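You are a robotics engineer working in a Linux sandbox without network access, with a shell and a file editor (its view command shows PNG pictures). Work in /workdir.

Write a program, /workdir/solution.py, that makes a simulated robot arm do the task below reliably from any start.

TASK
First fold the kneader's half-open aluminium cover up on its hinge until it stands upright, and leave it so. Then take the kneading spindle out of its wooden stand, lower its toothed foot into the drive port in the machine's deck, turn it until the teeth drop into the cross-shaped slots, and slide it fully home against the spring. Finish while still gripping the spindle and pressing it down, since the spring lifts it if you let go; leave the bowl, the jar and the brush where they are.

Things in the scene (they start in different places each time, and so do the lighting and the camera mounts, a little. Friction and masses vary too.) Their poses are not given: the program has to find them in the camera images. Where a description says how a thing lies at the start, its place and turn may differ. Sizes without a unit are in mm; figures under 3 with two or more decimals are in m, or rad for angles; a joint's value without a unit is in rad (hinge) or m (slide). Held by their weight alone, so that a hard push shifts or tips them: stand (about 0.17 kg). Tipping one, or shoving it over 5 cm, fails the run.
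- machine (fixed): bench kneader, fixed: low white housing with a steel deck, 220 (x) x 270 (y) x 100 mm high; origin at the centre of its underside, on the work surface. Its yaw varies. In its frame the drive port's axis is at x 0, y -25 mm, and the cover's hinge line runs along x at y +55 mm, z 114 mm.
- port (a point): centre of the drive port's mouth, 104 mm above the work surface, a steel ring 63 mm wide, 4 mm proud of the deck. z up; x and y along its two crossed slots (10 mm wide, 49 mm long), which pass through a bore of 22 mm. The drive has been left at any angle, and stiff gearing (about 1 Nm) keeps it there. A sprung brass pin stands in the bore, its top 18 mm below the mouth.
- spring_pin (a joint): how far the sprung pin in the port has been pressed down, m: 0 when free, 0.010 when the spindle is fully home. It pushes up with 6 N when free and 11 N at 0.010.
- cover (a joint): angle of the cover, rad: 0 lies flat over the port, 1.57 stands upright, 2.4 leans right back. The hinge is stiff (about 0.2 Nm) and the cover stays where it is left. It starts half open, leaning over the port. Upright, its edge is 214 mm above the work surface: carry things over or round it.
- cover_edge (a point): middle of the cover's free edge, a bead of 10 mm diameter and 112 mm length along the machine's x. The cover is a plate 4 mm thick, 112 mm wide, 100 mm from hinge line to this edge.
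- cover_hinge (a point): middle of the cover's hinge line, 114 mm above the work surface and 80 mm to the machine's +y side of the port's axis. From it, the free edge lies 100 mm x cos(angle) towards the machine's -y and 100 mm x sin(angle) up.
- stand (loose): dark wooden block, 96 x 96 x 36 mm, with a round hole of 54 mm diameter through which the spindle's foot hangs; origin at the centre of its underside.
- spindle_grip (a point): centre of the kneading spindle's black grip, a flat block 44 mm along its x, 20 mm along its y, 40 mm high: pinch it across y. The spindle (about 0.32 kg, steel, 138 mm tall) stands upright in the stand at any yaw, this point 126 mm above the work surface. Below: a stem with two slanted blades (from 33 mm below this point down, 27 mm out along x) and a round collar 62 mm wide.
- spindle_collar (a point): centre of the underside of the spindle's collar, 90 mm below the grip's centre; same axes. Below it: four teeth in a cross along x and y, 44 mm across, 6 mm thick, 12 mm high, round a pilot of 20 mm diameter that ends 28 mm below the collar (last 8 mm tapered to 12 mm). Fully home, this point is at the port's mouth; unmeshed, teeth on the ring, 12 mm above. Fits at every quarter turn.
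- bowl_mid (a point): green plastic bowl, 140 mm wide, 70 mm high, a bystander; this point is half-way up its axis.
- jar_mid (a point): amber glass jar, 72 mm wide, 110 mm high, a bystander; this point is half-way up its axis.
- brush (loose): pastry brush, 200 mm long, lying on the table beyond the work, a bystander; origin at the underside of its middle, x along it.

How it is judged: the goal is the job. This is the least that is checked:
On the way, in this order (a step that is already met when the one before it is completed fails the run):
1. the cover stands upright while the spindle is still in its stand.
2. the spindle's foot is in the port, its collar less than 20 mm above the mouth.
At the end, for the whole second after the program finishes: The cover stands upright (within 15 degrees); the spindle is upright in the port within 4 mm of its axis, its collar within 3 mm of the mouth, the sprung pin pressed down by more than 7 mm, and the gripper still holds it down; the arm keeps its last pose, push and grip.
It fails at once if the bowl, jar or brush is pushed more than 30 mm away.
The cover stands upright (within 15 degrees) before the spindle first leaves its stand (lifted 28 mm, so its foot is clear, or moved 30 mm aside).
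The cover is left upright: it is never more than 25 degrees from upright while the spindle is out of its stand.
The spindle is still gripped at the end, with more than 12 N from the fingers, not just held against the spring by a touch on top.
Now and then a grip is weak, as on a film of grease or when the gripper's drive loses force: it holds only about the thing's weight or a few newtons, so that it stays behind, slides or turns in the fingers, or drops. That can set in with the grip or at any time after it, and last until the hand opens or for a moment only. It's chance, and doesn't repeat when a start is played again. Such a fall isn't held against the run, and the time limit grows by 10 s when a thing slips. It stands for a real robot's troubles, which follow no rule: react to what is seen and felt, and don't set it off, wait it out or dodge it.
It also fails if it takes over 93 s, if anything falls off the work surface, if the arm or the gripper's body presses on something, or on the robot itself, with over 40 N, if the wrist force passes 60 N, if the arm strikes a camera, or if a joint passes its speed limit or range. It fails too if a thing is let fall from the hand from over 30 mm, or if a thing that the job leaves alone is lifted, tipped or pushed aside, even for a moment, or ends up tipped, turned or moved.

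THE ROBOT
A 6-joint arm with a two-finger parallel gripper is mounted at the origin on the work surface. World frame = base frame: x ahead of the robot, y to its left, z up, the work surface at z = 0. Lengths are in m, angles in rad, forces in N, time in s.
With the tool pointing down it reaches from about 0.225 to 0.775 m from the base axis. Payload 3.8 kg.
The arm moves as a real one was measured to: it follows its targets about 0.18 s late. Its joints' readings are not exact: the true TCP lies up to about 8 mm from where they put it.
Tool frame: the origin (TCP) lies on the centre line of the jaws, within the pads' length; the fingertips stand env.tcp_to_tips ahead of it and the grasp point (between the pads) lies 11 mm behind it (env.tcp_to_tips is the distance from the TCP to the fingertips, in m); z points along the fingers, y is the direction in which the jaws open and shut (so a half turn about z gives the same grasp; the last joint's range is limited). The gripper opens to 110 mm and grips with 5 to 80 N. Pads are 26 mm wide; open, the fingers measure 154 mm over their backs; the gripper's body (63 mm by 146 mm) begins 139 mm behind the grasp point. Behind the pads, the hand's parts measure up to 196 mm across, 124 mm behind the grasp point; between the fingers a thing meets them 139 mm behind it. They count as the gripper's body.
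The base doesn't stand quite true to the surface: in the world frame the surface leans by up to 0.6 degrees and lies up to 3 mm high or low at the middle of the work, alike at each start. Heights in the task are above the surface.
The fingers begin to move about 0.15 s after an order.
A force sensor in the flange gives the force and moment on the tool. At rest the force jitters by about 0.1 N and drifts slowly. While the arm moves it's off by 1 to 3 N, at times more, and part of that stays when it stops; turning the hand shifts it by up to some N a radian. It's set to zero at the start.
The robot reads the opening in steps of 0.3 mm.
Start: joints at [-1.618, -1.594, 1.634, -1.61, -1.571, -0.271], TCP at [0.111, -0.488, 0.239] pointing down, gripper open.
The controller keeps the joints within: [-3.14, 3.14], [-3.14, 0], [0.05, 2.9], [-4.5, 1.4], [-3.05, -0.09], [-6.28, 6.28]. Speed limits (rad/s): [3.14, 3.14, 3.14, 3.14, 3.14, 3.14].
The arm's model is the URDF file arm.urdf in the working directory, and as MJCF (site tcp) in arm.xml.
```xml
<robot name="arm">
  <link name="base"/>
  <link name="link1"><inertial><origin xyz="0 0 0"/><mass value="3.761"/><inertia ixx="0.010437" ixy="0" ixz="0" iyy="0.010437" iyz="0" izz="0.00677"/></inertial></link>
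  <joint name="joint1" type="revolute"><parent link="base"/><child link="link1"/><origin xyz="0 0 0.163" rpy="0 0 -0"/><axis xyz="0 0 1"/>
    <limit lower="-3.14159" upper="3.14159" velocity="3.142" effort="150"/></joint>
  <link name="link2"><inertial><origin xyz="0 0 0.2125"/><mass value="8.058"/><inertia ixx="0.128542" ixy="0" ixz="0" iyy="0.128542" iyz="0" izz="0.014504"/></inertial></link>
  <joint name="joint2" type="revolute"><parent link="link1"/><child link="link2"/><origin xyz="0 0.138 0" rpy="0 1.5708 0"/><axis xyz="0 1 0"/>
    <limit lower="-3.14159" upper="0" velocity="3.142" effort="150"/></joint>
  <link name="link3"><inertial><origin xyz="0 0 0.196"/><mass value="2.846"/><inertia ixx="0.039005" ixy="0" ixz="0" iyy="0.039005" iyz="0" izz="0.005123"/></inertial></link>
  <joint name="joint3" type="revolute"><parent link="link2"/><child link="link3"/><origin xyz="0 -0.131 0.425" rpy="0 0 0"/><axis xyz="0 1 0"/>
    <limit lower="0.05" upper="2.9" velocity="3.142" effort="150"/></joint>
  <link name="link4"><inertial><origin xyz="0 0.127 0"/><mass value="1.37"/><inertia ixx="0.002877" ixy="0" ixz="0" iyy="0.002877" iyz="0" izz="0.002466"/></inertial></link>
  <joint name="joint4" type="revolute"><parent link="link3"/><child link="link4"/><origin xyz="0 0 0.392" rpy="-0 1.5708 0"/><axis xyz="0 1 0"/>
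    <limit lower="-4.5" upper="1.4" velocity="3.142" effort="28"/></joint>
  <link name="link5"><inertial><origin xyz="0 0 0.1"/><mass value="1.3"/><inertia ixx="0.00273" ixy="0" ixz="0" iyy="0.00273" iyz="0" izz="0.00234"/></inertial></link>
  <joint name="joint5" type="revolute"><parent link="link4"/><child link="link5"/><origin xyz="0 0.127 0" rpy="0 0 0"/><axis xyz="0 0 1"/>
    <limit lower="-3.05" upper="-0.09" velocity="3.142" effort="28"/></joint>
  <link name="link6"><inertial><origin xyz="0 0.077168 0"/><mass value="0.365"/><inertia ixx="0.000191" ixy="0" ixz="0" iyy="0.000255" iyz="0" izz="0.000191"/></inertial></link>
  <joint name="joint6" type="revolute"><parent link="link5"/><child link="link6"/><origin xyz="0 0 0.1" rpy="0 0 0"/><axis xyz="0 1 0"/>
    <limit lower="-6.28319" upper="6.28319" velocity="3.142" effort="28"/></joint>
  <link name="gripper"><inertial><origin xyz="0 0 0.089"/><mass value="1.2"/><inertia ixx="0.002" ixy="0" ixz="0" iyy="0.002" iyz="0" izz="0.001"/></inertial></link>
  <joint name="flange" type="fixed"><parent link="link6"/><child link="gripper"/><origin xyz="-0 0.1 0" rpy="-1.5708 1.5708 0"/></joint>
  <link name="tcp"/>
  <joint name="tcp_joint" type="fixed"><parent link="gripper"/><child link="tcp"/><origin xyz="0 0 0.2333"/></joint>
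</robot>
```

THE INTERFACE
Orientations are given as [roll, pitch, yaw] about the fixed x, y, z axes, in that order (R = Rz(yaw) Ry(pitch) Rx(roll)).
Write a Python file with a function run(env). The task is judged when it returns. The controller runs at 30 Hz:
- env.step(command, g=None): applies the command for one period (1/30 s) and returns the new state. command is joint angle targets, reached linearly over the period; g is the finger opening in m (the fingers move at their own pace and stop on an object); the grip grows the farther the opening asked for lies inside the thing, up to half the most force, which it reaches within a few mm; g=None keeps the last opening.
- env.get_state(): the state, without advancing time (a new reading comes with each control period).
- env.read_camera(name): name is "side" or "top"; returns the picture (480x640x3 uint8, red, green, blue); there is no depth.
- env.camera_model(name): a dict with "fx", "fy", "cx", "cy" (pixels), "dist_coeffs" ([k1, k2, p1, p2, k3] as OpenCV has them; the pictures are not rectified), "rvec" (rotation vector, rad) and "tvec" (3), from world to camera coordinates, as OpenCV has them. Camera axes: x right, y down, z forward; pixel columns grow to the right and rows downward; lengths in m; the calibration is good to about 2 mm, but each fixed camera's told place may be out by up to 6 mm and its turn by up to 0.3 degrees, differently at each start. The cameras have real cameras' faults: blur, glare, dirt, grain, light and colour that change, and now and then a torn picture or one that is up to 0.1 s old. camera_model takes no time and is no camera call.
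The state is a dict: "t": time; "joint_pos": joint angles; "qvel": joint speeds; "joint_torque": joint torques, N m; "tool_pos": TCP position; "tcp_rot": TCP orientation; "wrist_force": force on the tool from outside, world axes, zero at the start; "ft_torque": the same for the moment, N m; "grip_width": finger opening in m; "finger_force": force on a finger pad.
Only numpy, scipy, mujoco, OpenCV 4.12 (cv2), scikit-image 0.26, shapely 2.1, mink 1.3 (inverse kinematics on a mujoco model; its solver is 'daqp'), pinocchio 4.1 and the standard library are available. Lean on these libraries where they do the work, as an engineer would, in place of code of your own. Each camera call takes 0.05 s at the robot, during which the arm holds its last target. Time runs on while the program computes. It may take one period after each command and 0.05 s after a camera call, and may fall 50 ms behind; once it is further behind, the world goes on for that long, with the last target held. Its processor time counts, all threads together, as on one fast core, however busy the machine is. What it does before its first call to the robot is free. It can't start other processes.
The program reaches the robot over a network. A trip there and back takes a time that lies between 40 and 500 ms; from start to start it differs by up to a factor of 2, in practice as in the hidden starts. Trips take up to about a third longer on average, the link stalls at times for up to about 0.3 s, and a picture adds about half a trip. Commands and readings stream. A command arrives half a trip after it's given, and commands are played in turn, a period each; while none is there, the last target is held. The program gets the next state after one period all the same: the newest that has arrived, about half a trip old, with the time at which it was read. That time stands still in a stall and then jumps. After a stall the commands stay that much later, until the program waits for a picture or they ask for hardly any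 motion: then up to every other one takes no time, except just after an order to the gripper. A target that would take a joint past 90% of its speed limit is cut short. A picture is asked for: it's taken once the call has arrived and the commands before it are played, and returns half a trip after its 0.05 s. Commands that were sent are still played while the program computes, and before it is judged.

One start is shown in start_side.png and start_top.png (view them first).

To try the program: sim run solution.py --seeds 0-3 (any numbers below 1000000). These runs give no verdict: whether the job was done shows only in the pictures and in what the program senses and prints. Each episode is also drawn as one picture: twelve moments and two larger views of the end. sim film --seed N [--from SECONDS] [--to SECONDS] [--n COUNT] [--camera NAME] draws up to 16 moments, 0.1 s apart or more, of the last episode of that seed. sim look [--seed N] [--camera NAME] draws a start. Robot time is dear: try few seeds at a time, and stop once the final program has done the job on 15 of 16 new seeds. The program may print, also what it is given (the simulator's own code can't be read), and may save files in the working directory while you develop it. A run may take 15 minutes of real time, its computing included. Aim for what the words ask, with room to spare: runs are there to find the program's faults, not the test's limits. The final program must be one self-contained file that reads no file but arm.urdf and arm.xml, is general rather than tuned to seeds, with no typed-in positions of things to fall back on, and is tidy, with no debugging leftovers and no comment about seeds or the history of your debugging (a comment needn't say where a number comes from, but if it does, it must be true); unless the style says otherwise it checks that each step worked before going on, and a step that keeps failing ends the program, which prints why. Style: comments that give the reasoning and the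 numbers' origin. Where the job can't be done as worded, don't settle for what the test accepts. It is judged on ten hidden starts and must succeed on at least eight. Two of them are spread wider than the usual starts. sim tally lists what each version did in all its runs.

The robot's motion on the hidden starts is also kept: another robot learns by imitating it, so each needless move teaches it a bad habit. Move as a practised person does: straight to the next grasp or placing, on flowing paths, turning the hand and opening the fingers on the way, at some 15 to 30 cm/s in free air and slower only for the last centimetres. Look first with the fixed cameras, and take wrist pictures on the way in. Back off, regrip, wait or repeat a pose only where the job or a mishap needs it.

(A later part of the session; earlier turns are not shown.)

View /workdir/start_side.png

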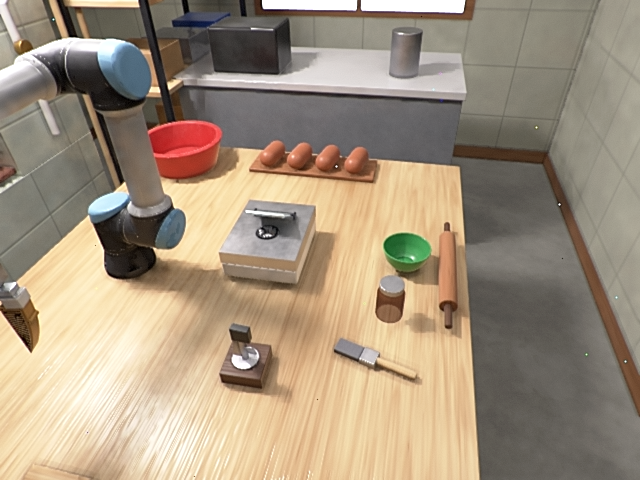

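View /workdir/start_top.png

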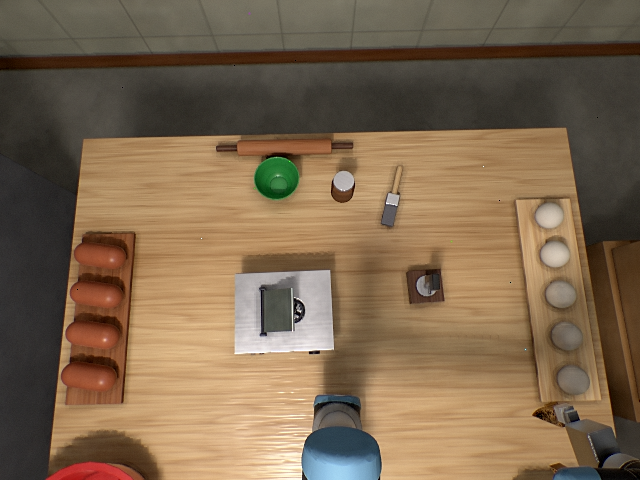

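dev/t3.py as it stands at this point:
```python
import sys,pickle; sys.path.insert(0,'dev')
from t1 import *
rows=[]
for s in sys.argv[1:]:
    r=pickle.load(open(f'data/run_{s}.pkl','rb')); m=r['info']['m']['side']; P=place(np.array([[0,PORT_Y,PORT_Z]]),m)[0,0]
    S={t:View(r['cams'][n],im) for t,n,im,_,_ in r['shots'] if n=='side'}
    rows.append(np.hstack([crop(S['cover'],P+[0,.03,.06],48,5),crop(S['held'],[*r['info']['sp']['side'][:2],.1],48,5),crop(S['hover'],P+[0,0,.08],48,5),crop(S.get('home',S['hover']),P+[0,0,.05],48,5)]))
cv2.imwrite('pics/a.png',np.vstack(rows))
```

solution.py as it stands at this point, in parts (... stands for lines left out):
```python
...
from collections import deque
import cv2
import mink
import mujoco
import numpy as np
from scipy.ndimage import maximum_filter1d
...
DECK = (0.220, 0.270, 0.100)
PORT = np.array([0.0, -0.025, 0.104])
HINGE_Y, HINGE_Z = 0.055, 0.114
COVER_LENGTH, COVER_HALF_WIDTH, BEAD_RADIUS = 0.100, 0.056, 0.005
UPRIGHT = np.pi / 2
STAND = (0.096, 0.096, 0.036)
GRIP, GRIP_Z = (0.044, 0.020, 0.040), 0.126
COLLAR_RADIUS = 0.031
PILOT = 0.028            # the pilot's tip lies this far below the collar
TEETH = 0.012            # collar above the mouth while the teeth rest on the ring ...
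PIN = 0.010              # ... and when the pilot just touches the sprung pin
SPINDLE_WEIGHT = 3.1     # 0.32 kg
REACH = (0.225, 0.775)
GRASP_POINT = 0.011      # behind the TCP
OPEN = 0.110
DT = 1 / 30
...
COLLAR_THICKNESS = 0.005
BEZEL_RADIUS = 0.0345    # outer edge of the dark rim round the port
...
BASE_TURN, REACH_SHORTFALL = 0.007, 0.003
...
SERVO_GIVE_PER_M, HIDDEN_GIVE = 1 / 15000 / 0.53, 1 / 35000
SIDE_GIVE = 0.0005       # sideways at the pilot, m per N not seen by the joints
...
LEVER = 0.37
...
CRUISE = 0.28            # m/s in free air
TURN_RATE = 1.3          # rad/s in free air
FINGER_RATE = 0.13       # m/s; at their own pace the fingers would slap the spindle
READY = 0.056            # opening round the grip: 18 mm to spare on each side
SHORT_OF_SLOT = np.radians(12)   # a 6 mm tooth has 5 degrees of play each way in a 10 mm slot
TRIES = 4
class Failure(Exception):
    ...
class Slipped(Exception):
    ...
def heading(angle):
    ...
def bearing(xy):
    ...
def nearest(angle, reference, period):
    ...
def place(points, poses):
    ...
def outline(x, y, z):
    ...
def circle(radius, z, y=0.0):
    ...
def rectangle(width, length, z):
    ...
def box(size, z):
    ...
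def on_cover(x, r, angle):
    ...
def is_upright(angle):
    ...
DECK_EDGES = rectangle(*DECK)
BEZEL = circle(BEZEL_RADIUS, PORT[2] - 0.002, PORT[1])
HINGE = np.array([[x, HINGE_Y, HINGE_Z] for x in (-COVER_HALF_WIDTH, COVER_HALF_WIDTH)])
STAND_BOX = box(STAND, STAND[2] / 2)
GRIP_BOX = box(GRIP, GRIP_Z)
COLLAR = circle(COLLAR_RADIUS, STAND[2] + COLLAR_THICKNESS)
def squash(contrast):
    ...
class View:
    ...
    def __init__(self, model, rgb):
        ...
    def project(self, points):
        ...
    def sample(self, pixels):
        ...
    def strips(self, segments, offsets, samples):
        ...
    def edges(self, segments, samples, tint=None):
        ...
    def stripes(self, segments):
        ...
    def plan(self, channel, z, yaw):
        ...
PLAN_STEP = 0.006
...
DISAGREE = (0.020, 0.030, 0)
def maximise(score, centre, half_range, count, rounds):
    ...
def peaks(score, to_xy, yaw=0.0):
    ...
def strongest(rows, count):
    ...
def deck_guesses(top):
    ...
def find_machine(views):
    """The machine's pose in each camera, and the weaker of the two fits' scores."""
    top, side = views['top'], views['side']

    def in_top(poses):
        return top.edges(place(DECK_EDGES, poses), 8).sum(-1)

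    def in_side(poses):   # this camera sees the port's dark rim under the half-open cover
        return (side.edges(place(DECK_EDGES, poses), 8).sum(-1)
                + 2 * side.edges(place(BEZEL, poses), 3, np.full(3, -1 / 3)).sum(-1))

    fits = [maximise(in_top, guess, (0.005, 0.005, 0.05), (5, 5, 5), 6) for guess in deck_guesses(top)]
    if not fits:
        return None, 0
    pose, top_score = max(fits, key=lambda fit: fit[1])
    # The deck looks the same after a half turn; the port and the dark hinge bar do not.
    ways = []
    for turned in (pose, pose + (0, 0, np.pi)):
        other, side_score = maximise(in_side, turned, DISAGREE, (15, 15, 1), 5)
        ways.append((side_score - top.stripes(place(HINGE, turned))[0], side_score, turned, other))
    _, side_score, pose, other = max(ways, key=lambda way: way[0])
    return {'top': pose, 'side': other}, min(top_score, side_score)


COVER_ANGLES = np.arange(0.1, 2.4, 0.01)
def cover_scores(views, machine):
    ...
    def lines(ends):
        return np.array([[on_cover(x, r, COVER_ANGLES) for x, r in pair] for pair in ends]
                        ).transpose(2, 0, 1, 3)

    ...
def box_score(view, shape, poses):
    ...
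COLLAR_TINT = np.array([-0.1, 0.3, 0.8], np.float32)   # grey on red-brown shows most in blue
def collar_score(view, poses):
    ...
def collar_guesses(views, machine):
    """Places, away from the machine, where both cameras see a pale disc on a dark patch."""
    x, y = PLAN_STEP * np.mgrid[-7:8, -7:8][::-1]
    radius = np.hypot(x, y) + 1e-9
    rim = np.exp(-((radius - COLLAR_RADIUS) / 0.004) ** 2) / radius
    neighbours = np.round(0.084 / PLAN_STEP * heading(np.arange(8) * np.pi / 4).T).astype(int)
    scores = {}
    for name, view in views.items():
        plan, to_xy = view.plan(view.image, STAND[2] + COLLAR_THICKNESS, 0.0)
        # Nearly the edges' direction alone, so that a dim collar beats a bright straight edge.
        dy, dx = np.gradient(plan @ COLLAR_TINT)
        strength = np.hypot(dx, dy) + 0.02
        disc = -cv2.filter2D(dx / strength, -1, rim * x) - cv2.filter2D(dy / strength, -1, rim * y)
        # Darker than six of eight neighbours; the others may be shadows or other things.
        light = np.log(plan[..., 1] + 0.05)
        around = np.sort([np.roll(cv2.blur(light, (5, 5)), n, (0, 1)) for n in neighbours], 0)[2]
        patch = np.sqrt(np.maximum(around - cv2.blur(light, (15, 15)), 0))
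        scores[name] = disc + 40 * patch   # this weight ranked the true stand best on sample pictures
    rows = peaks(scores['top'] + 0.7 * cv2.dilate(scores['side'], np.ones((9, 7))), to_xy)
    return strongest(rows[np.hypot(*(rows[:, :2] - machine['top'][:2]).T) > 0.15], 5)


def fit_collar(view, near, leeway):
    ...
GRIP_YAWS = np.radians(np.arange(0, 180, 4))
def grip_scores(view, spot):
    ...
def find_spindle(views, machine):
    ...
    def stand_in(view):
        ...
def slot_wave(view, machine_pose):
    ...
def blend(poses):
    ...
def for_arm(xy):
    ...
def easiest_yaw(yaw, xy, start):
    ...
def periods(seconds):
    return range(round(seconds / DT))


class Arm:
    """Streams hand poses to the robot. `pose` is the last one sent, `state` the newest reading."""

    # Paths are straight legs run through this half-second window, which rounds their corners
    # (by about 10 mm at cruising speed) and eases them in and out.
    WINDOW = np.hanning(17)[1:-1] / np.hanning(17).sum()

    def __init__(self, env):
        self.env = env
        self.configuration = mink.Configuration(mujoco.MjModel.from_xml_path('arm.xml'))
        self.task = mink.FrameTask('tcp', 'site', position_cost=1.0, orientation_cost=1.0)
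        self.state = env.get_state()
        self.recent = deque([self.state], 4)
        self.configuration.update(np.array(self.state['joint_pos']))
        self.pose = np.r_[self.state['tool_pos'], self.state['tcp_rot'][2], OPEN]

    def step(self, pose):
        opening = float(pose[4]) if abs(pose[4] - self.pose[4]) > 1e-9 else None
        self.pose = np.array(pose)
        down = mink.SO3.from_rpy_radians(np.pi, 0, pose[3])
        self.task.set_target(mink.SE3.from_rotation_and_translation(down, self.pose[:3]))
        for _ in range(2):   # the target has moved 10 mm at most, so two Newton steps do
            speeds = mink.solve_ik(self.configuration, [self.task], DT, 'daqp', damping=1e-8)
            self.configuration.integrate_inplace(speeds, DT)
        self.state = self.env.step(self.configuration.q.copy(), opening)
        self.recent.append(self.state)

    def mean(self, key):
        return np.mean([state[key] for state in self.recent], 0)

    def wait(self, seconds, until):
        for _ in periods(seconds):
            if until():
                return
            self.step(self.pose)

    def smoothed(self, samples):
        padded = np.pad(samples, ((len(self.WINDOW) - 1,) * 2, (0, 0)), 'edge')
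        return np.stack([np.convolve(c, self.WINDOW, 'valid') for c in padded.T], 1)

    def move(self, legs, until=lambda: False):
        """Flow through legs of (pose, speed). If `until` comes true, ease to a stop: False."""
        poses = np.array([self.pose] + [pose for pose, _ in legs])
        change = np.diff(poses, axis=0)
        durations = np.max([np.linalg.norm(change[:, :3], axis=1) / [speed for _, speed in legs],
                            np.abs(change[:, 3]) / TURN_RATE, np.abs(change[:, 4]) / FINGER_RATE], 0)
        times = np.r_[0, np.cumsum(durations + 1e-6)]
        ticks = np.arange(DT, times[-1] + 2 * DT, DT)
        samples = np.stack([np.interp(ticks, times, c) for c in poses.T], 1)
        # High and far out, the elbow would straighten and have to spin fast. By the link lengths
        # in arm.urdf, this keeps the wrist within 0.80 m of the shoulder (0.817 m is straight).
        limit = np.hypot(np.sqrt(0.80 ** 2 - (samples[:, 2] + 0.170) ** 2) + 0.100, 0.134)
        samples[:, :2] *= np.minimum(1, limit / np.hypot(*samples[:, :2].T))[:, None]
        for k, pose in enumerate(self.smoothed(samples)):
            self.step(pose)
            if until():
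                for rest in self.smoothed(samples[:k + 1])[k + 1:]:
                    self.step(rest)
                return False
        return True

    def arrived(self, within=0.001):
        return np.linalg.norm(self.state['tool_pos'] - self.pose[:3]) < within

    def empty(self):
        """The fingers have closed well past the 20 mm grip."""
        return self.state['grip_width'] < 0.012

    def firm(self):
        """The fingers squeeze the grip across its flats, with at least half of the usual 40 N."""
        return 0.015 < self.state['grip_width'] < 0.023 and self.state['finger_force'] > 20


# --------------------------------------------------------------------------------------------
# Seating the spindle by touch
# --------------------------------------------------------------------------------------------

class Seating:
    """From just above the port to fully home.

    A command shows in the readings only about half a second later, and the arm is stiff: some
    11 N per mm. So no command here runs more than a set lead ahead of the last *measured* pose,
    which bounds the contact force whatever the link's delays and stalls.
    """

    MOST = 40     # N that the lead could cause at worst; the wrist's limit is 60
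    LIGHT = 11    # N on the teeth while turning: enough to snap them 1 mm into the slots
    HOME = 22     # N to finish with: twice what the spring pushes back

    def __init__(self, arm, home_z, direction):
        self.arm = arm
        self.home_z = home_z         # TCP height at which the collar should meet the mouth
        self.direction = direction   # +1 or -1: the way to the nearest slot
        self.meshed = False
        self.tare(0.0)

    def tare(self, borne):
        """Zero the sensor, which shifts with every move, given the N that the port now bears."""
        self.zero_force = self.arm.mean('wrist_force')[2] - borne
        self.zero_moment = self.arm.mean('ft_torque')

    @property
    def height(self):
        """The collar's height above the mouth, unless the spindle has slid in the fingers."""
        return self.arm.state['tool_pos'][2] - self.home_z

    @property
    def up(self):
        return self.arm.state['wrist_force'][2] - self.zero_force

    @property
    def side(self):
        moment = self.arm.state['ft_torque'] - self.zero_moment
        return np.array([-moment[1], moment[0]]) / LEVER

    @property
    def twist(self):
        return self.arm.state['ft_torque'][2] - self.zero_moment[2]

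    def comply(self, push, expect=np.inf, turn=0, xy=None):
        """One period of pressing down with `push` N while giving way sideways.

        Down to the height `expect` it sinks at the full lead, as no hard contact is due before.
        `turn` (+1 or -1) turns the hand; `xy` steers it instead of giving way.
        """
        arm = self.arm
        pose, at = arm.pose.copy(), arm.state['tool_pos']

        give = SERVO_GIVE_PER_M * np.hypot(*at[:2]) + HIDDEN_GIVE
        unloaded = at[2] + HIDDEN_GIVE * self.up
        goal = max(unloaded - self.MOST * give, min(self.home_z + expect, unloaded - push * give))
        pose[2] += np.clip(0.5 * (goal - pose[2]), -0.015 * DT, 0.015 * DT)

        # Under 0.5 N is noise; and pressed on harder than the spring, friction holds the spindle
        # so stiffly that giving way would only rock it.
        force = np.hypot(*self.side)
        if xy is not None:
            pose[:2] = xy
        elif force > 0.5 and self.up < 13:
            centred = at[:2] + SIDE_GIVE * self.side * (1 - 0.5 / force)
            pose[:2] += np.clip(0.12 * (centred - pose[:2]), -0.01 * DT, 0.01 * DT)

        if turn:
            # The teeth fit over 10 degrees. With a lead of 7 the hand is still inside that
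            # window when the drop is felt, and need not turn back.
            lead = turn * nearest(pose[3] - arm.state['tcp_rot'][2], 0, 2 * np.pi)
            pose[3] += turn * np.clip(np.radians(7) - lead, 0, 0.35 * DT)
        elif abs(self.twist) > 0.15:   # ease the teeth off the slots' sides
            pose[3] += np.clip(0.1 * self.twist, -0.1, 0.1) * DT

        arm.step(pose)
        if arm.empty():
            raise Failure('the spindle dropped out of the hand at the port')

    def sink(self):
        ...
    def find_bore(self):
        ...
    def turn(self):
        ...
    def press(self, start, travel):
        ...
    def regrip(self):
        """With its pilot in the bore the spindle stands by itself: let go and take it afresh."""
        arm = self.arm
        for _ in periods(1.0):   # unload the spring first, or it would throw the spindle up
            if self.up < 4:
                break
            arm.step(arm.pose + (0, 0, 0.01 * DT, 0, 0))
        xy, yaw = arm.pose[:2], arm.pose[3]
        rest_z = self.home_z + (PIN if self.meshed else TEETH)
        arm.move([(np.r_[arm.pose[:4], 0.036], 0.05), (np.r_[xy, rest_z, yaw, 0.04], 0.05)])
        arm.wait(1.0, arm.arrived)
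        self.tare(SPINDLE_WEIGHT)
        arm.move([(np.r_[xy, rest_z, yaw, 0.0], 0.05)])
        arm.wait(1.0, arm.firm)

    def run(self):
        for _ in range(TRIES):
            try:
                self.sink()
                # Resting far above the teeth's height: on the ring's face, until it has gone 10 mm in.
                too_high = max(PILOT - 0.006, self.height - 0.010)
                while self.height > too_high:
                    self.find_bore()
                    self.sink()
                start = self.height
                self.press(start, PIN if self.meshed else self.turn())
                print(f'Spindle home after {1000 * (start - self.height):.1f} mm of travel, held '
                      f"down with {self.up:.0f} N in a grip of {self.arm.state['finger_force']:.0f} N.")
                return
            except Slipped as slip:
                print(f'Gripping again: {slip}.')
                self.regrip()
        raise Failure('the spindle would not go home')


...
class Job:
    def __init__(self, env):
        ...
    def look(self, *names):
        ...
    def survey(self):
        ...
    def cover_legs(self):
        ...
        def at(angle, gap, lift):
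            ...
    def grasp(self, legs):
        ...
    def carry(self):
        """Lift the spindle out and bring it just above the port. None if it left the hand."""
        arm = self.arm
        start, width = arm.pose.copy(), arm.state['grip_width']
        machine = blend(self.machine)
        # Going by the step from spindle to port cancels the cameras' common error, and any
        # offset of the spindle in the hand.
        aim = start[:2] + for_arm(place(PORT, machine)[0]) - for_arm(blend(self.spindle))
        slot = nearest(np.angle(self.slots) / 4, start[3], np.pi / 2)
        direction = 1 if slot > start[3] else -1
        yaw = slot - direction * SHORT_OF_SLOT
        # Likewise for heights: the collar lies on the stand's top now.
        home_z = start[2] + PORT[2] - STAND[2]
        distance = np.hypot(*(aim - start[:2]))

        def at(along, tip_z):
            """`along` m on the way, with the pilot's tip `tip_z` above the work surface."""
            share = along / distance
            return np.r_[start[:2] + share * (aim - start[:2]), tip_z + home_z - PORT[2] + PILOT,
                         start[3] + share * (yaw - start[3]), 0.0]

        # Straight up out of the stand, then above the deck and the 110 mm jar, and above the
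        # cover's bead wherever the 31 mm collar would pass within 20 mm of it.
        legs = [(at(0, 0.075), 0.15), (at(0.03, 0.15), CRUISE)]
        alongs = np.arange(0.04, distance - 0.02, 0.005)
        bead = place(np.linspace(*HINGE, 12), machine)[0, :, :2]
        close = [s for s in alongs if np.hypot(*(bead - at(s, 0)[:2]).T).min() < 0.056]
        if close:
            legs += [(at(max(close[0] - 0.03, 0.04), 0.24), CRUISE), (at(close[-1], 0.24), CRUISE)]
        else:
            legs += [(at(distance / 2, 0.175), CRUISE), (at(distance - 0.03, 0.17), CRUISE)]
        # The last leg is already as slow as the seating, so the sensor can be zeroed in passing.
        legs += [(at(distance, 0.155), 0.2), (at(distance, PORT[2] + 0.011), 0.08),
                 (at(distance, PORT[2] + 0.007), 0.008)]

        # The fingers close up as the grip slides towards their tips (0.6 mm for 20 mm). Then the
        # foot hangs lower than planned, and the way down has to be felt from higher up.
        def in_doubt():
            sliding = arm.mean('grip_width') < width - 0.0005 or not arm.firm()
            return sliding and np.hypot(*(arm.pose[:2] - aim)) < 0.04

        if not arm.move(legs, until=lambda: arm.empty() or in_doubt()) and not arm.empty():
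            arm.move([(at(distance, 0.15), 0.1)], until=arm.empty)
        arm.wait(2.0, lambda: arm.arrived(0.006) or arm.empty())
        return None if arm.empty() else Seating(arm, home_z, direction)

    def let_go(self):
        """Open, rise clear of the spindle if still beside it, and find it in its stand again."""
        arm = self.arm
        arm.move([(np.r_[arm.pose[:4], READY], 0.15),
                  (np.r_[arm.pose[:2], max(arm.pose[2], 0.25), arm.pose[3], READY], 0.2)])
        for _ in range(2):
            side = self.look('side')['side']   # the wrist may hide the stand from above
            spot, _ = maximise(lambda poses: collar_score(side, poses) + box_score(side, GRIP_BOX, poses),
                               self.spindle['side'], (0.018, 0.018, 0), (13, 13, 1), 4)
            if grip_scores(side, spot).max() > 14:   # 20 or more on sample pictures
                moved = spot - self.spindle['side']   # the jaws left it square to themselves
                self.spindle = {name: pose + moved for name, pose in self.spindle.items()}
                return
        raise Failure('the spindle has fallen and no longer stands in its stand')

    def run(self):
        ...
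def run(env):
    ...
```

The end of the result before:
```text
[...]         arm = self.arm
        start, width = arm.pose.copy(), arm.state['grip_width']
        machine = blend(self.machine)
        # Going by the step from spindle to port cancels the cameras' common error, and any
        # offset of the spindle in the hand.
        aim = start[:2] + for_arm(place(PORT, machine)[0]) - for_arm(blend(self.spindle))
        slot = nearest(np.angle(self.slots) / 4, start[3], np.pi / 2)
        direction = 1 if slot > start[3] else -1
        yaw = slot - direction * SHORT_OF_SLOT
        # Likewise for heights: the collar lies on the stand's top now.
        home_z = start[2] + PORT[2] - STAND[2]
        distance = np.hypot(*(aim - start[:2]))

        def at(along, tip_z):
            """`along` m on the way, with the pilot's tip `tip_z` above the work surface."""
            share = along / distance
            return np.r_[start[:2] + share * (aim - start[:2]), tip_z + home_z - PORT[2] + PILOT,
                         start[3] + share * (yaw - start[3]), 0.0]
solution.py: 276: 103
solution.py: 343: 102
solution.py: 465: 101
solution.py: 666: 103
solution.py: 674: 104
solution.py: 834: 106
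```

```bash
cd /workdir; python - <<'E'
s=open('solution.py').read()
def rep(a,b):
    global s
    assert s.count(a)==1,(s.count(a),a); s=s.replace(a,b)
def between(a,b,new):
    global s
    i=s.index(a); j=s.index(b,i); s=s[:i]+new+s[j:]
rep("raise Failure('the spindle dropped out of the hand at the port')","raise Slipped('the spindle dropped out of the hand above the port')")
rep('''        arm.wait(1.0, arm.firm)

    def run''','''        arm.wait(1.0, arm.firm)
        if arm.empty():
            raise Failure('the spindle has fallen and does not stand in the port')

    def run''')
between("        # The fingers close up as the grip slides","    def let_go(",'''        def over_port():
            return np.hypot(*(arm.pose[:2] - aim)) < 0.04

        def in_doubt():
            # The fingers close up as the grip slides towards their tips (0.6 mm for 20 mm).
            return arm.mean('grip_width') < width - 0.0005 or not arm.firm()

        if not arm.move(legs, until=lambda: arm.empty() or (over_port() and in_doubt())):
            if not over_port():
                return None
            # The foot may hang lower than planned, or have dropped into the bore already, so
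            # the way down has to be felt from higher up.
            arm.move([(at(distance, 0.15), 0.1)])
        arm.wait(2.0, lambda: arm.arrived(0.006))
        return Seating(arm, home_z, direction)

''')
rep("None if it left the hand.","None if it is lost on the way.")
rep("    fits = [maximise(in_top, guess, (0.005, 0.005, 0.05), (5, 5, 5), 6) for guess in deck_guesses(top)]","    fits = [maximise(in_top, guess, (0.005, 0.005, 0.05), (5, 5, 5), 6)\n            for guess in deck_guesses(top)]")
rep("# this weight ranked the true stand best on sample pictures","# weights chosen on sample pictures")
rep('''np.abs(change[:, 3]) / TURN_RATE, np.abs(change[:, 4]) / FINGER_RATE], 0)''','''np.abs(change[:, 3]) / TURN_RATE,
                            np.abs(change[:, 4]) / FINGER_RATE], 0)''')
rep("# Resting far above the teeth's height: on the ring's face, until it has gone 10 mm in.","# A rest far above the teeth's height is the pilot on the ring's face, unless it\n                # has since gone 10 mm further down.")
rep('''                print(f'Spindle home after {1000 * (start - self.height):.1f} mm of travel, held '
                      f"down with {self.up:.0f} N in a grip of {self.arm.state['finger_force']:.0f} N.")
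''','''                travel, grip = 1000 * (start - self.height), self.arm.state['finger_force']
                print(f'Spindle home after {travel:.1f} mm of travel, '
                      f'held down with {self.up:.0f} N in a grip of {grip:.0f} N.')
''')
rep('''            spot, _ = maximise(lambda poses: collar_score(side, poses) + box_score(side, GRIP_BOX, poses),
''','''            spot, _ = maximise(lambda p: collar_score(side, p) + box_score(side, GRIP_BOX, p),
''')
rep("        return np.array([[on_cover(x, r, COVER_ANGLES) for x, r in pair] for pair in ends]\n                        ).transpose(2, 0, 1, 3)","        points = np.array([[on_cover(x, r, COVER_ANGLES) for x, r in pair] for pair in ends])\n        return points.transpose(2, 0, 1, 3)")
rep('''    def up(self):
''','''    def up(self):
        """The port's upward push on the spindle."""
''')
rep('''    def side(self):
''','''    def side(self):
        """The port's sideways push on the spindle, as (x, y)."""
''')
rep('''    def twist(self):
''','''    def twist(self):
        """The port's moment on the spindle about the vertical, N m."""
''')
open('solution.py','w').write(s)
E
awk 'length>100{print FILENAME": "FNR": "length}' solution.py; sed -n '/def carry/,$p' solution.py; sim run solution.py --seeds 100-107
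```

```text
    def carry(self):
        """Lift the spindle out and bring it just above the port. None if it is lost on the way."""
        arm = self.arm
        start, width = arm.pose.copy(), arm.state['grip_width']
        machine = blend(self.machine)
        # Going by the step from spindle to port cancels the cameras' common error, and any
        # offset of the spindle in the hand.
        aim = start[:2] + for_arm(place(PORT, machine)[0]) - for_arm(blend(self.spindle))
        slot = nearest(np.angle(self.slots) / 4, start[3], np.pi / 2)
        direction = 1 if slot > start[3] else -1
        yaw = slot - direction * SHORT_OF_SLOT
        # Likewise for heights: the collar lies on the stand's top now.
        home_z = start[2] + PORT[2] - STAND[2]
        distance = np.hypot(*(aim - start[:2]))

        def at(along, tip_z):
            """`along` m on the way, with the pilot's tip `tip_z` above the work surface."""
            share = along / distance
            return np.r_[start[:2] + share * (aim - start[:2]), tip_z + home_z - PORT[2] + PILOT,
                         start[3] + share * (yaw - start[3]), 0.0]

        # Straight up out of the stand, then above the deck and the 110 mm jar, and above the
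        # cover's bead wherever the 31 mm collar would pass within 20 mm of it.
        legs = [(at(0, 0.075), 0.15), (at(0.03, 0.15), CRUISE)]
        alongs = np.arange(0.04, distance - 0.02, 0.005)
        bead = place(np.linspace(*HINGE, 12), machine)[0, :, :2]
        close = [s for s in alongs if np.hypot(*(bead - at(s, 0)[:2]).T).min() < 0.056]
        if close:
            legs += [(at(max(close[0] - 0.03, 0.04), 0.24), CRUISE), (at(close[-1], 0.24), CRUISE)]
        else:
            legs += [(at(distance / 2, 0.175), CRUISE), (at(distance - 0.03, 0.17), CRUISE)]
        # The last leg is already as slow as the seating, so the sensor can be zeroed in passing.
        legs += [(at(distance, 0.155), 0.2), (at(distance, PORT[2] + 0.011), 0.08),
                 (at(distance, PORT[2] + 0.007), 0.008)]

        def over_port():
            return np.hypot(*(arm.pose[:2] - aim)) < 0.04

        def in_doubt():
            # The fingers close up as the grip slides towards their tips (0.6 mm for 20 mm).
            return arm.mean('grip_width') < width - 0.0005 or not arm.firm()

        if not arm.move(legs, until=lambda: arm.empty() or (over_port() and in_doubt())):
            if not over_port():
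                return None
            # The foot may hang lower than planned, or have dropped into the bore already, so
            # the way down has to be felt from higher up.
            arm.move([(at(distance, 0.15), 0.1)])
        arm.wait(2.0, lambda: arm.arrived(0.006))
        return Seating(arm, home_z, direction)

    def let_go(self):
        """Open, rise clear of the spindle if still beside it, and find it in its stand again."""
        arm = self.arm
        arm.move([(np.r_[arm.pose[:4], READY], 0.15),
                  (np.r_[arm.pose[:2], max(arm.pose[2], 0.25), arm.pose[3], READY], 0.2)])
        for _ in range(2):
            side = self.look('side')['side']   # the wrist may hide the stand from above
            spot, _ = maximise(lambda p: collar_score(side, p) + box_score(side, GRIP_BOX, p),
                               self.spindle['side'], (0.018, 0.018, 0), (13, 13, 1), 4)
            if grip_scores(side, spot).max() > 14:   # 20 or more on sample pictures
                moved = spot - self.spindle['side']   # the jaws left it square to themselves
                self.spindle = {name: pose + moved for name, pose in self.spindle.items()}
                return
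        raise Failure('the spindle has fallen and no longer stands in its stand')

    def run(self):
        self.survey()
        for _ in range(TRIES):
            self.grasp([] if is_upright(self.cover) else self.cover_legs())
            print(f'Cover at {np.degrees(self.cover):.0f} degrees.')
            if not is_upright(self.cover):
                why = 'the cover is not upright'
            elif not self.arm.firm():
                why = 'the fingers have no firm hold on the spindle'
            elif seating := self.carry():
                return seating.run()
            else:
                why = 'the spindle slid out of the hand'
            print(f'Trying again: {why}.')
            self.let_go()
        raise Failure(why)


def run(env):
    try:
        Job(env).run()
    except Failure as failure:
        print(f'Stopped: {failure}.')
seed 100: ran (23.46 s, 0.16 s of it while the program computed)
  peaks (forces smoothed over 0.04 s; joint_speed as a share of its limit): {'wrist_N': 19.62, 'joint_speed': 0.32}
  printed:
    Cover at 85 degrees.
    Spindle home after 12.2 mm of travel, held down with 21 N in a grip of 40 N.
seed 101: ran (28.73 s, 0.12 s of it while the program computed)
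  peaks (forces smoothed over 0.04 s; joint_speed as a share of its limit): {'wrist_N': 26.99, 'joint_speed': 0.2}
  printed:
    Cover at 87 degrees.
    Gripping again: the pilot is in the bore, but the spindle hangs low in the fingers.
    Spindle home after 12.2 mm of travel, held down with 22 N in a grip of 40 N.
seed 102: ran (22.87 s, 0.11 s of it while the program computed)
  peaks (forces smoothed over 0.04 s; joint_speed as a share of its limit): {'wrist_N': 20.09, 'joint_speed': 0.33}
  printed:
    Cover at 88 degrees.
    Spindle home after 12.1 mm of travel, held down with 20 N in a grip of 40 N.
seed 103: ran (21.65 s, 0.17 s of it while the program computed)
  peaks (forces smoothed over 0.04 s; joint_speed as a share of its limit): {'wrist_N': 18.95, 'joint_speed': 0.23}
  printed:
    Cover at 95 degrees.
    Spindle home after 12.3 mm of travel, held down with 22 N in a grip of 40 N.
seed 104: ran (22.97 s, 0.11 s of it while the program computed)
  peaks (forces smoothed over 0.04 s; joint_speed as a share of its limit): {'wrist_N': 19.22, 'joint_speed': 0.3}
  printed:
    Cover at 89 degrees.
    Spindle home after 12.2 mm of travel, held down with 22 N in a grip of 40 N.
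seed 105: ran (23.27 s, 0.12 s of it while the program computed)
  peaks (forces smoothed over 0.04 s; joint_speed as a share of its limit): {'wrist_N': 19.36, 'joint_speed': 0.26}
  printed:
    Cover at 96 degrees.
    Spindle home after 12.3 mm of travel, held down with 22 N in a grip of 40 N.
seed 106: ran (19.72 s, 0.15 s of it while the program computed)
  peaks (forces smoothed over 0.04 s; joint_speed as a share of its limit): {'wrist_N': 18.42, 'joint_speed': 0.18}
  printed:
    Cover at 87 degrees.
    Spindle home after 12.1 mm of travel, held down with 21 N in a grip of 40 N.
seed 107: ran (22.44 s, 0.14 s of it while the program computed)
  peaks (forces smoothed over 0.04 s; joint_speed as a share of its limit): {'wrist_N': 19.3, 'joint_speed': 0.28}
  printed:
    Cover at 84 degrees.
    Spindle home after 12.3 mm of travel, held down with 22 N in a grip of 40 N.
seed 100 drawn, picture: /workdir/pics/film_121_100.png
seed 101 drawn, picture: /workdir/pics/film_121_101.png
seed 102 drawn, picture: /workdir/pics/film_121_102.png
seed 103 drawn, picture: /workdir/pics/film_121_103.png
seed 104 drawn, picture: /workdir/pics/film_121_104.png
seed 105 drawn, picture: /workdir/pics/film_121_105.png
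seed 106 drawn, picture: /workdir/pics/film_121_106.png
seed 107 drawn, picture: /workdir/pics/film_121_107.png
8 run
```

```bash
cd /workdir; sim run solution.py --seeds 108-115 | grep -v drawn; python - <<'E'
import cv2,glob,numpy as np
F=[sorted(glob.glob(f'pics/film_*_{s}.png'))[-1] for s in range(100,116)]
T=[]
for s,f in zip(range(100,116),F):
    im=cv2.imread(f)[675:,600:][100:400,130:500]; im=cv2.resize(im,None,fx=1.33,fy=1.33,interpolation=cv2.INTER_CUBIC); cv2.putText(im,str(s),(5,25),0,.8,(255,0,0),2); T.append(im)
cv2.imwrite('pics/a.png',np.vstack([np.hstack(T[i:i+4]) for i in range(0,16,4)]))
E
```

View /workdir/pics/a.png

View /workdir/pics/film_121_101.png

```text
seed 108: ran (22.4 s, 0.12 s of it while the program computed)
  peaks (forces smoothed over 0.04 s; joint_speed as a share of its limit): {'wrist_N': 19.69, 'joint_speed': 0.29}
  printed:
    Cover at 89 degrees.
    Spindle home after 12.3 mm of travel, held down with 23 N in a grip of 40 N.
seed 109: ran (19.87 s, 0.17 s of it while the program computed)
  peaks (forces smoothed over 0.04 s; joint_speed as a share of its limit): {'wrist_N': 19.47, 'joint_speed': 0.25}
  printed:
    Cover at 85 degrees.
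    Spindle home after 12.1 mm of travel, held down with 21 N in a grip of 40 N.
seed 110: ran (19.07 s, 0.17 s of it while the program computed)
  peaks (forces smoothed over 0.04 s; joint_speed as a share of its limit): {'wrist_N': 19.51, 'joint_speed': 0.51}
  printed:
    Cover at 88 degrees.
    Spindle home after 12.1 mm of travel, held down with 22 N in a grip of 40 N.
seed 111: ran (22.33 s, 0.12 s of it while the program computed)
  peaks (forces smoothed over 0.04 s; joint_speed as a share of its limit): {'wrist_N': 20.45, 'joint_speed': 0.33}
  printed:
    Cover at 86 degrees.
    Spindle home after 12.2 mm of travel, held down with 20 N in a grip of 40 N.
seed 112: ran (23.45 s, 0.12 s of it while the program computed)
  peaks (forces smoothed over 0.04 s; joint_speed as a share of its limit): {'wrist_N': 20.51, 'joint_speed': 0.25}
  printed:
    Cover at 93 degrees.
    Spindle home after 12.1 mm of travel, held down with 20 N in a grip of 38 N.
seed 113: ran (22.02 s, 0.13 s of it while the program computed)
  peaks (forces smoothed over 0.04 s; joint_speed as a share of its limit): {'wrist_N': 19.01, 'joint_speed': 0.3}
  printed:
    Cover at 89 degrees.
    Spindle home after 12.2 mm of travel, held down with 21 N in a grip of 40 N.
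seed 114: ran (20.01 s, 0.12 s of it while the program computed)
  peaks (forces smoothed over 0.04 s; joint_speed as a share of its limit): {'wrist_N': 19.03, 'joint_speed': 0.22}
  printed:
    Cover at 88 degrees.
    Spindle home after 12.1 mm of travel, held down with 20 N in a grip of 40 N.
seed 115: ran (19.84 s, 0.12 s of it while the program computed)
  peaks (forces smoothed over 0.04 s; joint_speed as a share of its limit): {'wrist_N': 18.46, 'joint_speed': 0.34}
  printed:
    Cover at 87 degrees.
    Spindle home after 12.2 mm of travel, held down with 21 N in a grip of 40 N.
8 run
```

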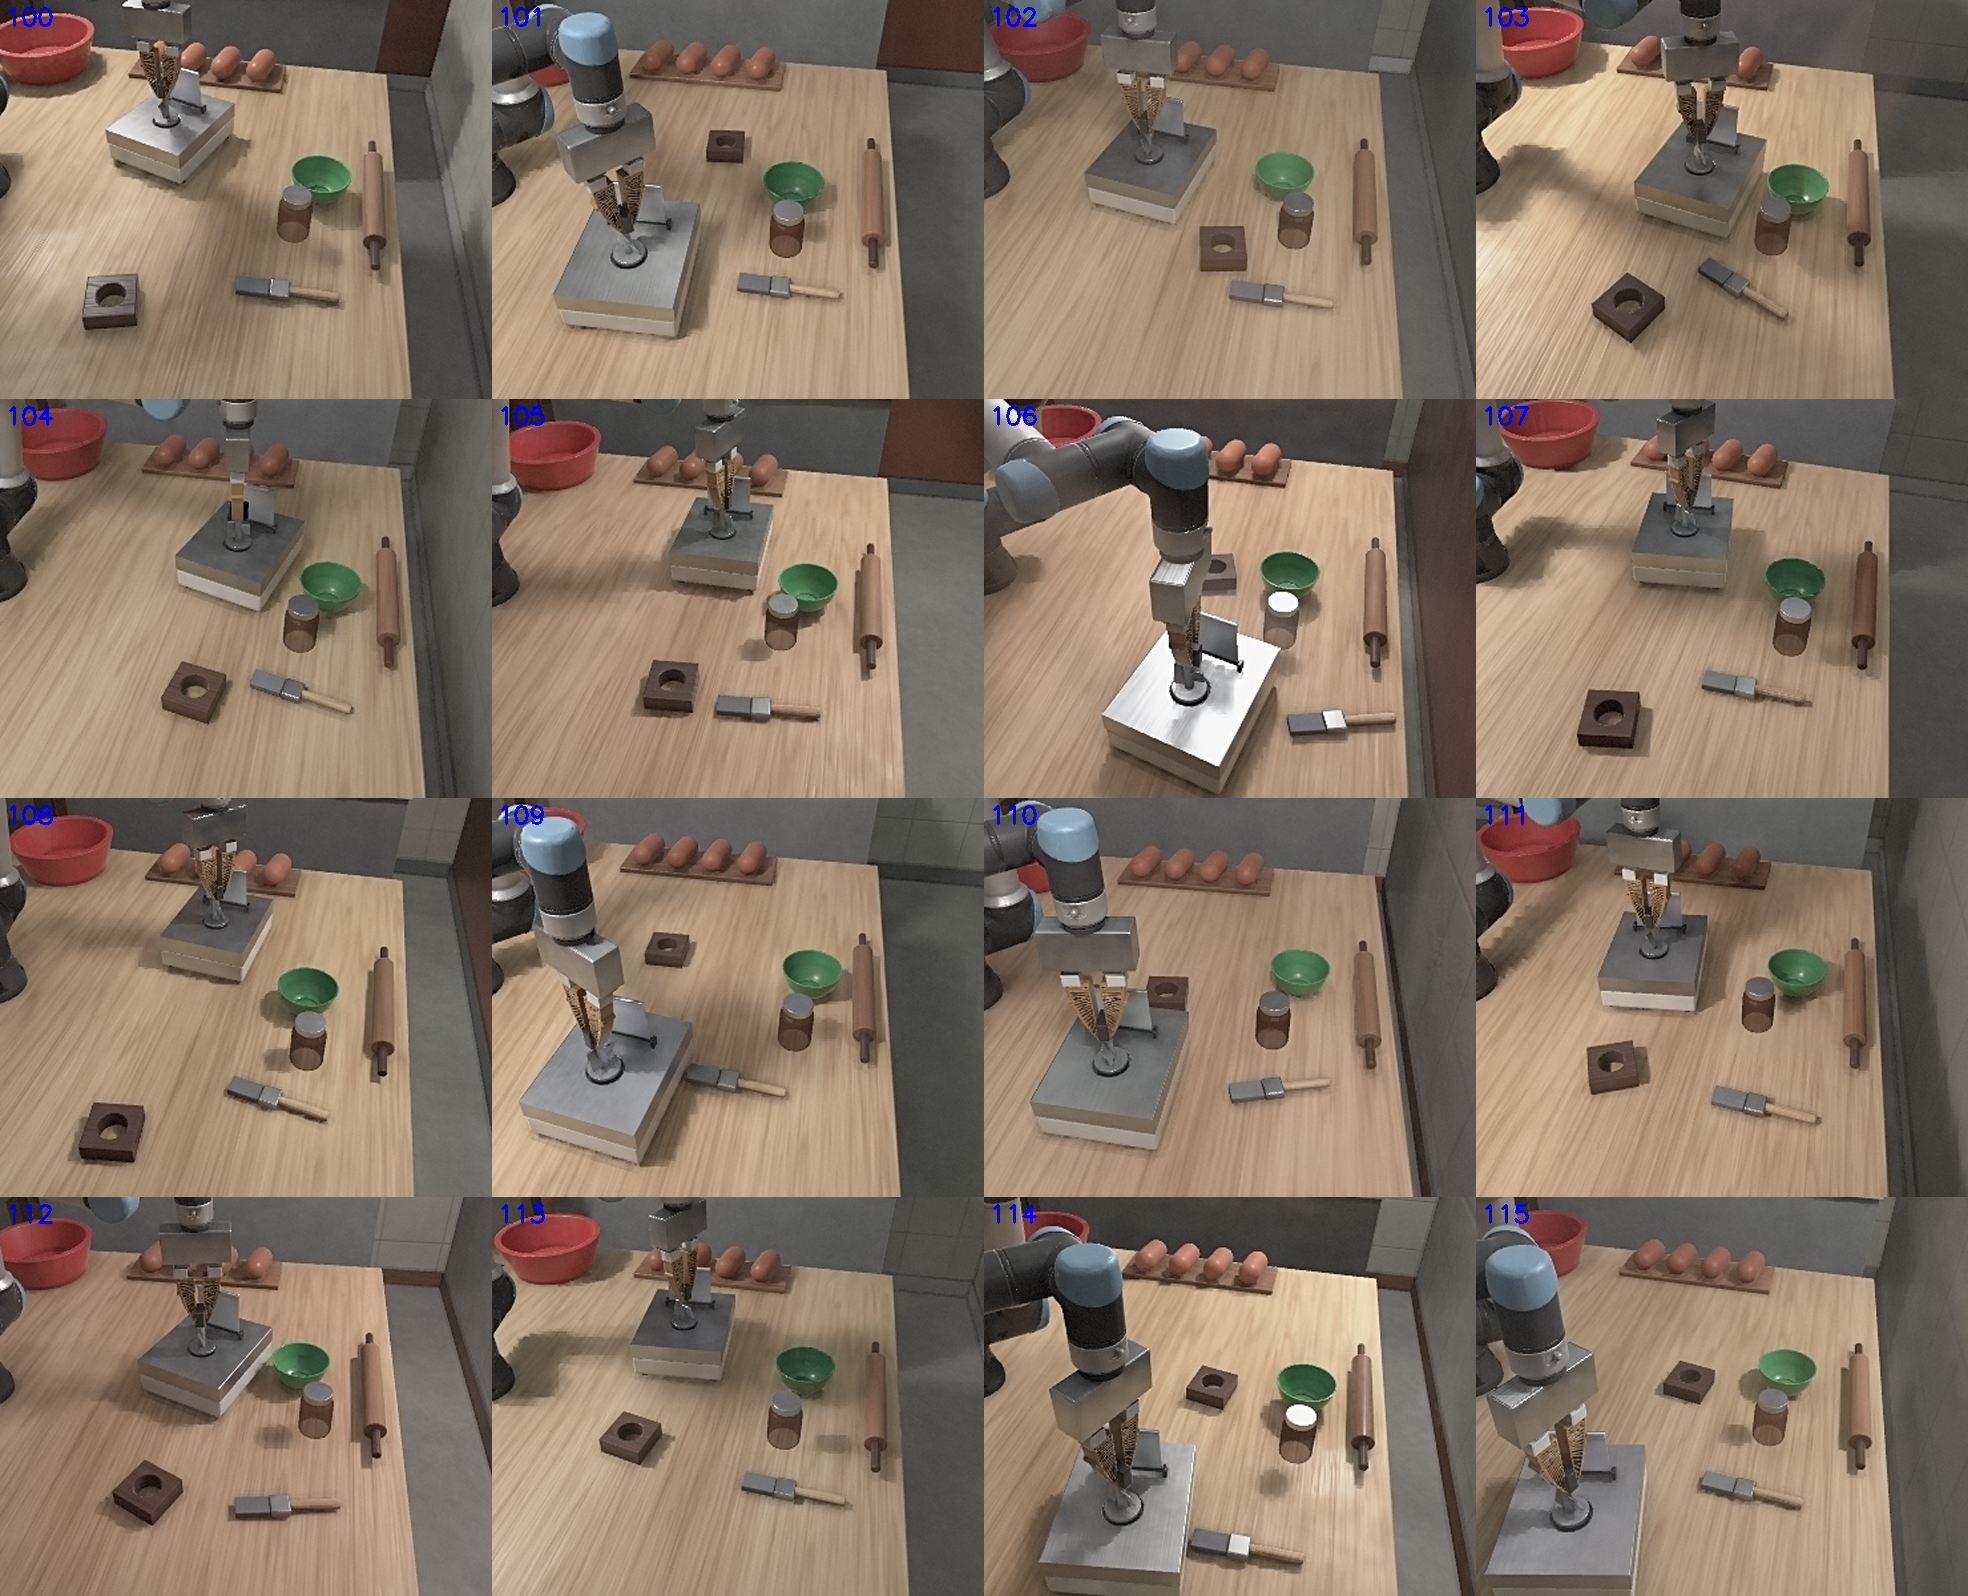

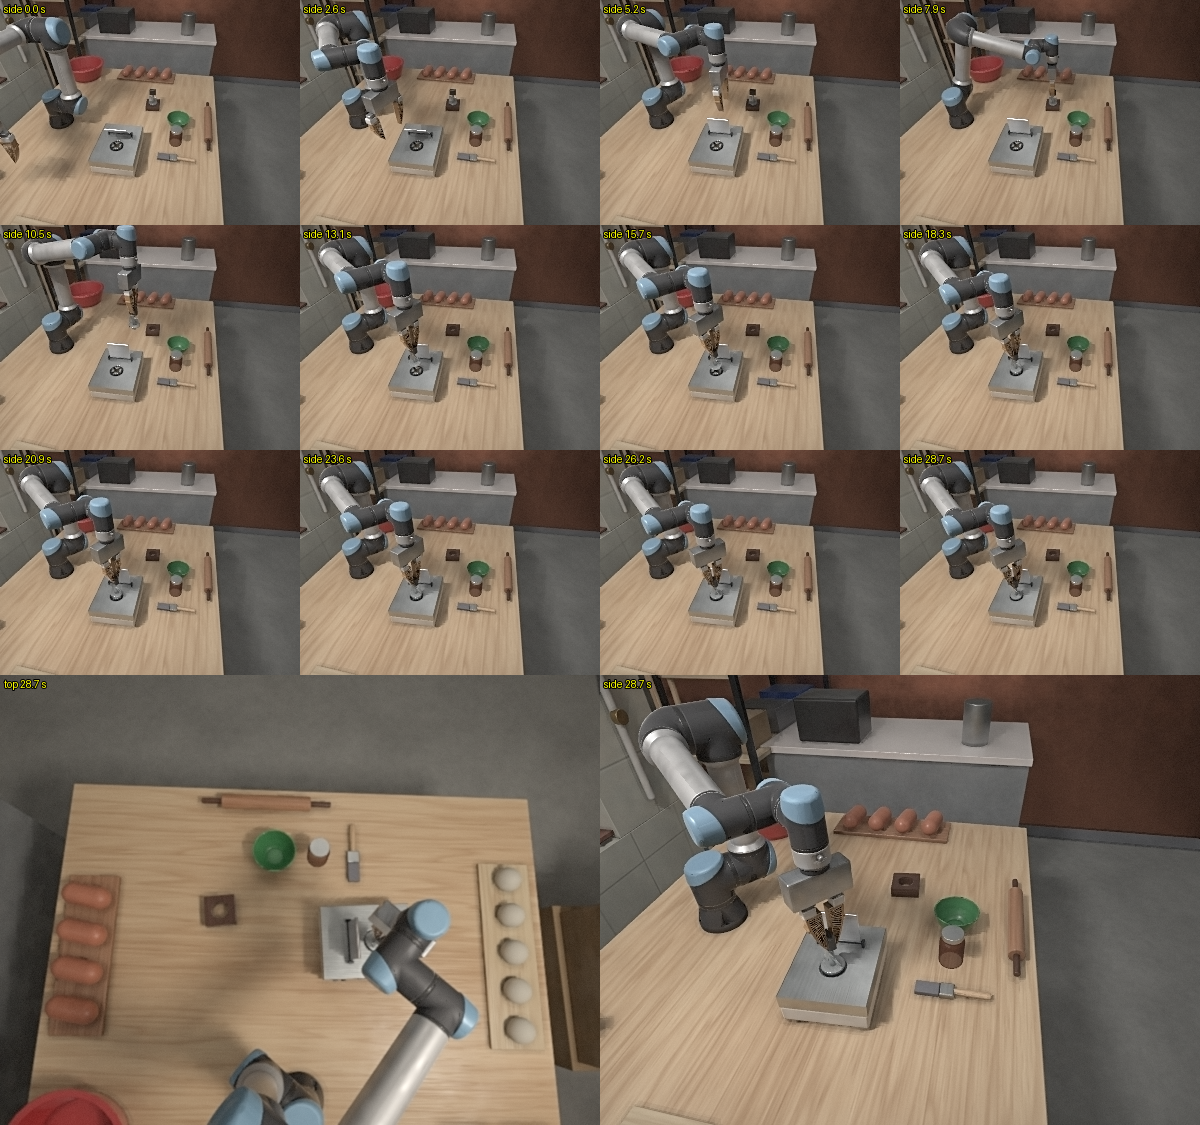

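```bash
cd /workdir; sim tally solution.py | tail -15; grep -n -i -E "seed|debug|pickle|open\(" solution.py; wc -l solution.py
```

```text
versions 1-2: 80 runs
version 3, dev/ex.py: 3 runs, on seeds 0-2; peak wrist force 18 N, highest fall 0 mm, largest shift of a thing to be left alone 0 mm
version 4, dev/ex.py: 4 runs, on seeds 0-3; peak wrist force 17 N, highest fall 0 mm, largest shift of a thing to be left alone 0 mm
version 5, dev/ex.py: 8 runs, on seeds 4-11; peak wrist force 21 N, highest fall 0 mm, largest shift of a thing to be left alone 0 mm
version 6, dev/ex.py: 8 runs, on seeds 12-19; peak wrist force 26 N, highest fall 0 mm, largest shift of a thing to be left alone 0 mm
version 7, dev/ex.py: 4 runs, on seeds 20,35,59,69; peak wrist force 27 N, highest fall 0 mm, largest shift of a thing to be left alone 0 mm
version 8, dev/ex.py: 1 runs, on seeds 24; peak wrist force 26 N, highest fall 0 mm, largest shift of a thing to be left alone 0 mm
version 9, dev/ex.py: 1 runs, on seeds 25; peak wrist force 27 N, highest fall 0 mm, largest shift of a thing to be left alone 0 mm
version 10, dev/ex.py: 1 runs, on seeds 26; peak wrist force 30 N, highest fall 0 mm, largest shift of a thing to be left alone 0 mm
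version 11, dev/ex.py: 1 runs, on seeds 27; peak wrist force 28 N, highest fall 0 mm, largest shift of a thing to be left alone 0 mm
version 12, dev/ex.py: 1 runs, on seeds 26; peak wrist force 30 N, highest fall 0 mm, largest shift of a thing to be left alone 0 mm
version 13, dev/ex.py: 1 runs, on seeds 22; peak wrist force 25 N, highest fall 0 mm, largest shift of a thing to be left alone 0 mm
version 14, solution.py as it stands: 16 runs, on seeds 100-115; peak wrist force 27 N, highest fall 0 mm, largest shift of a thing to be left alone 0 mm
878 solution.py
```

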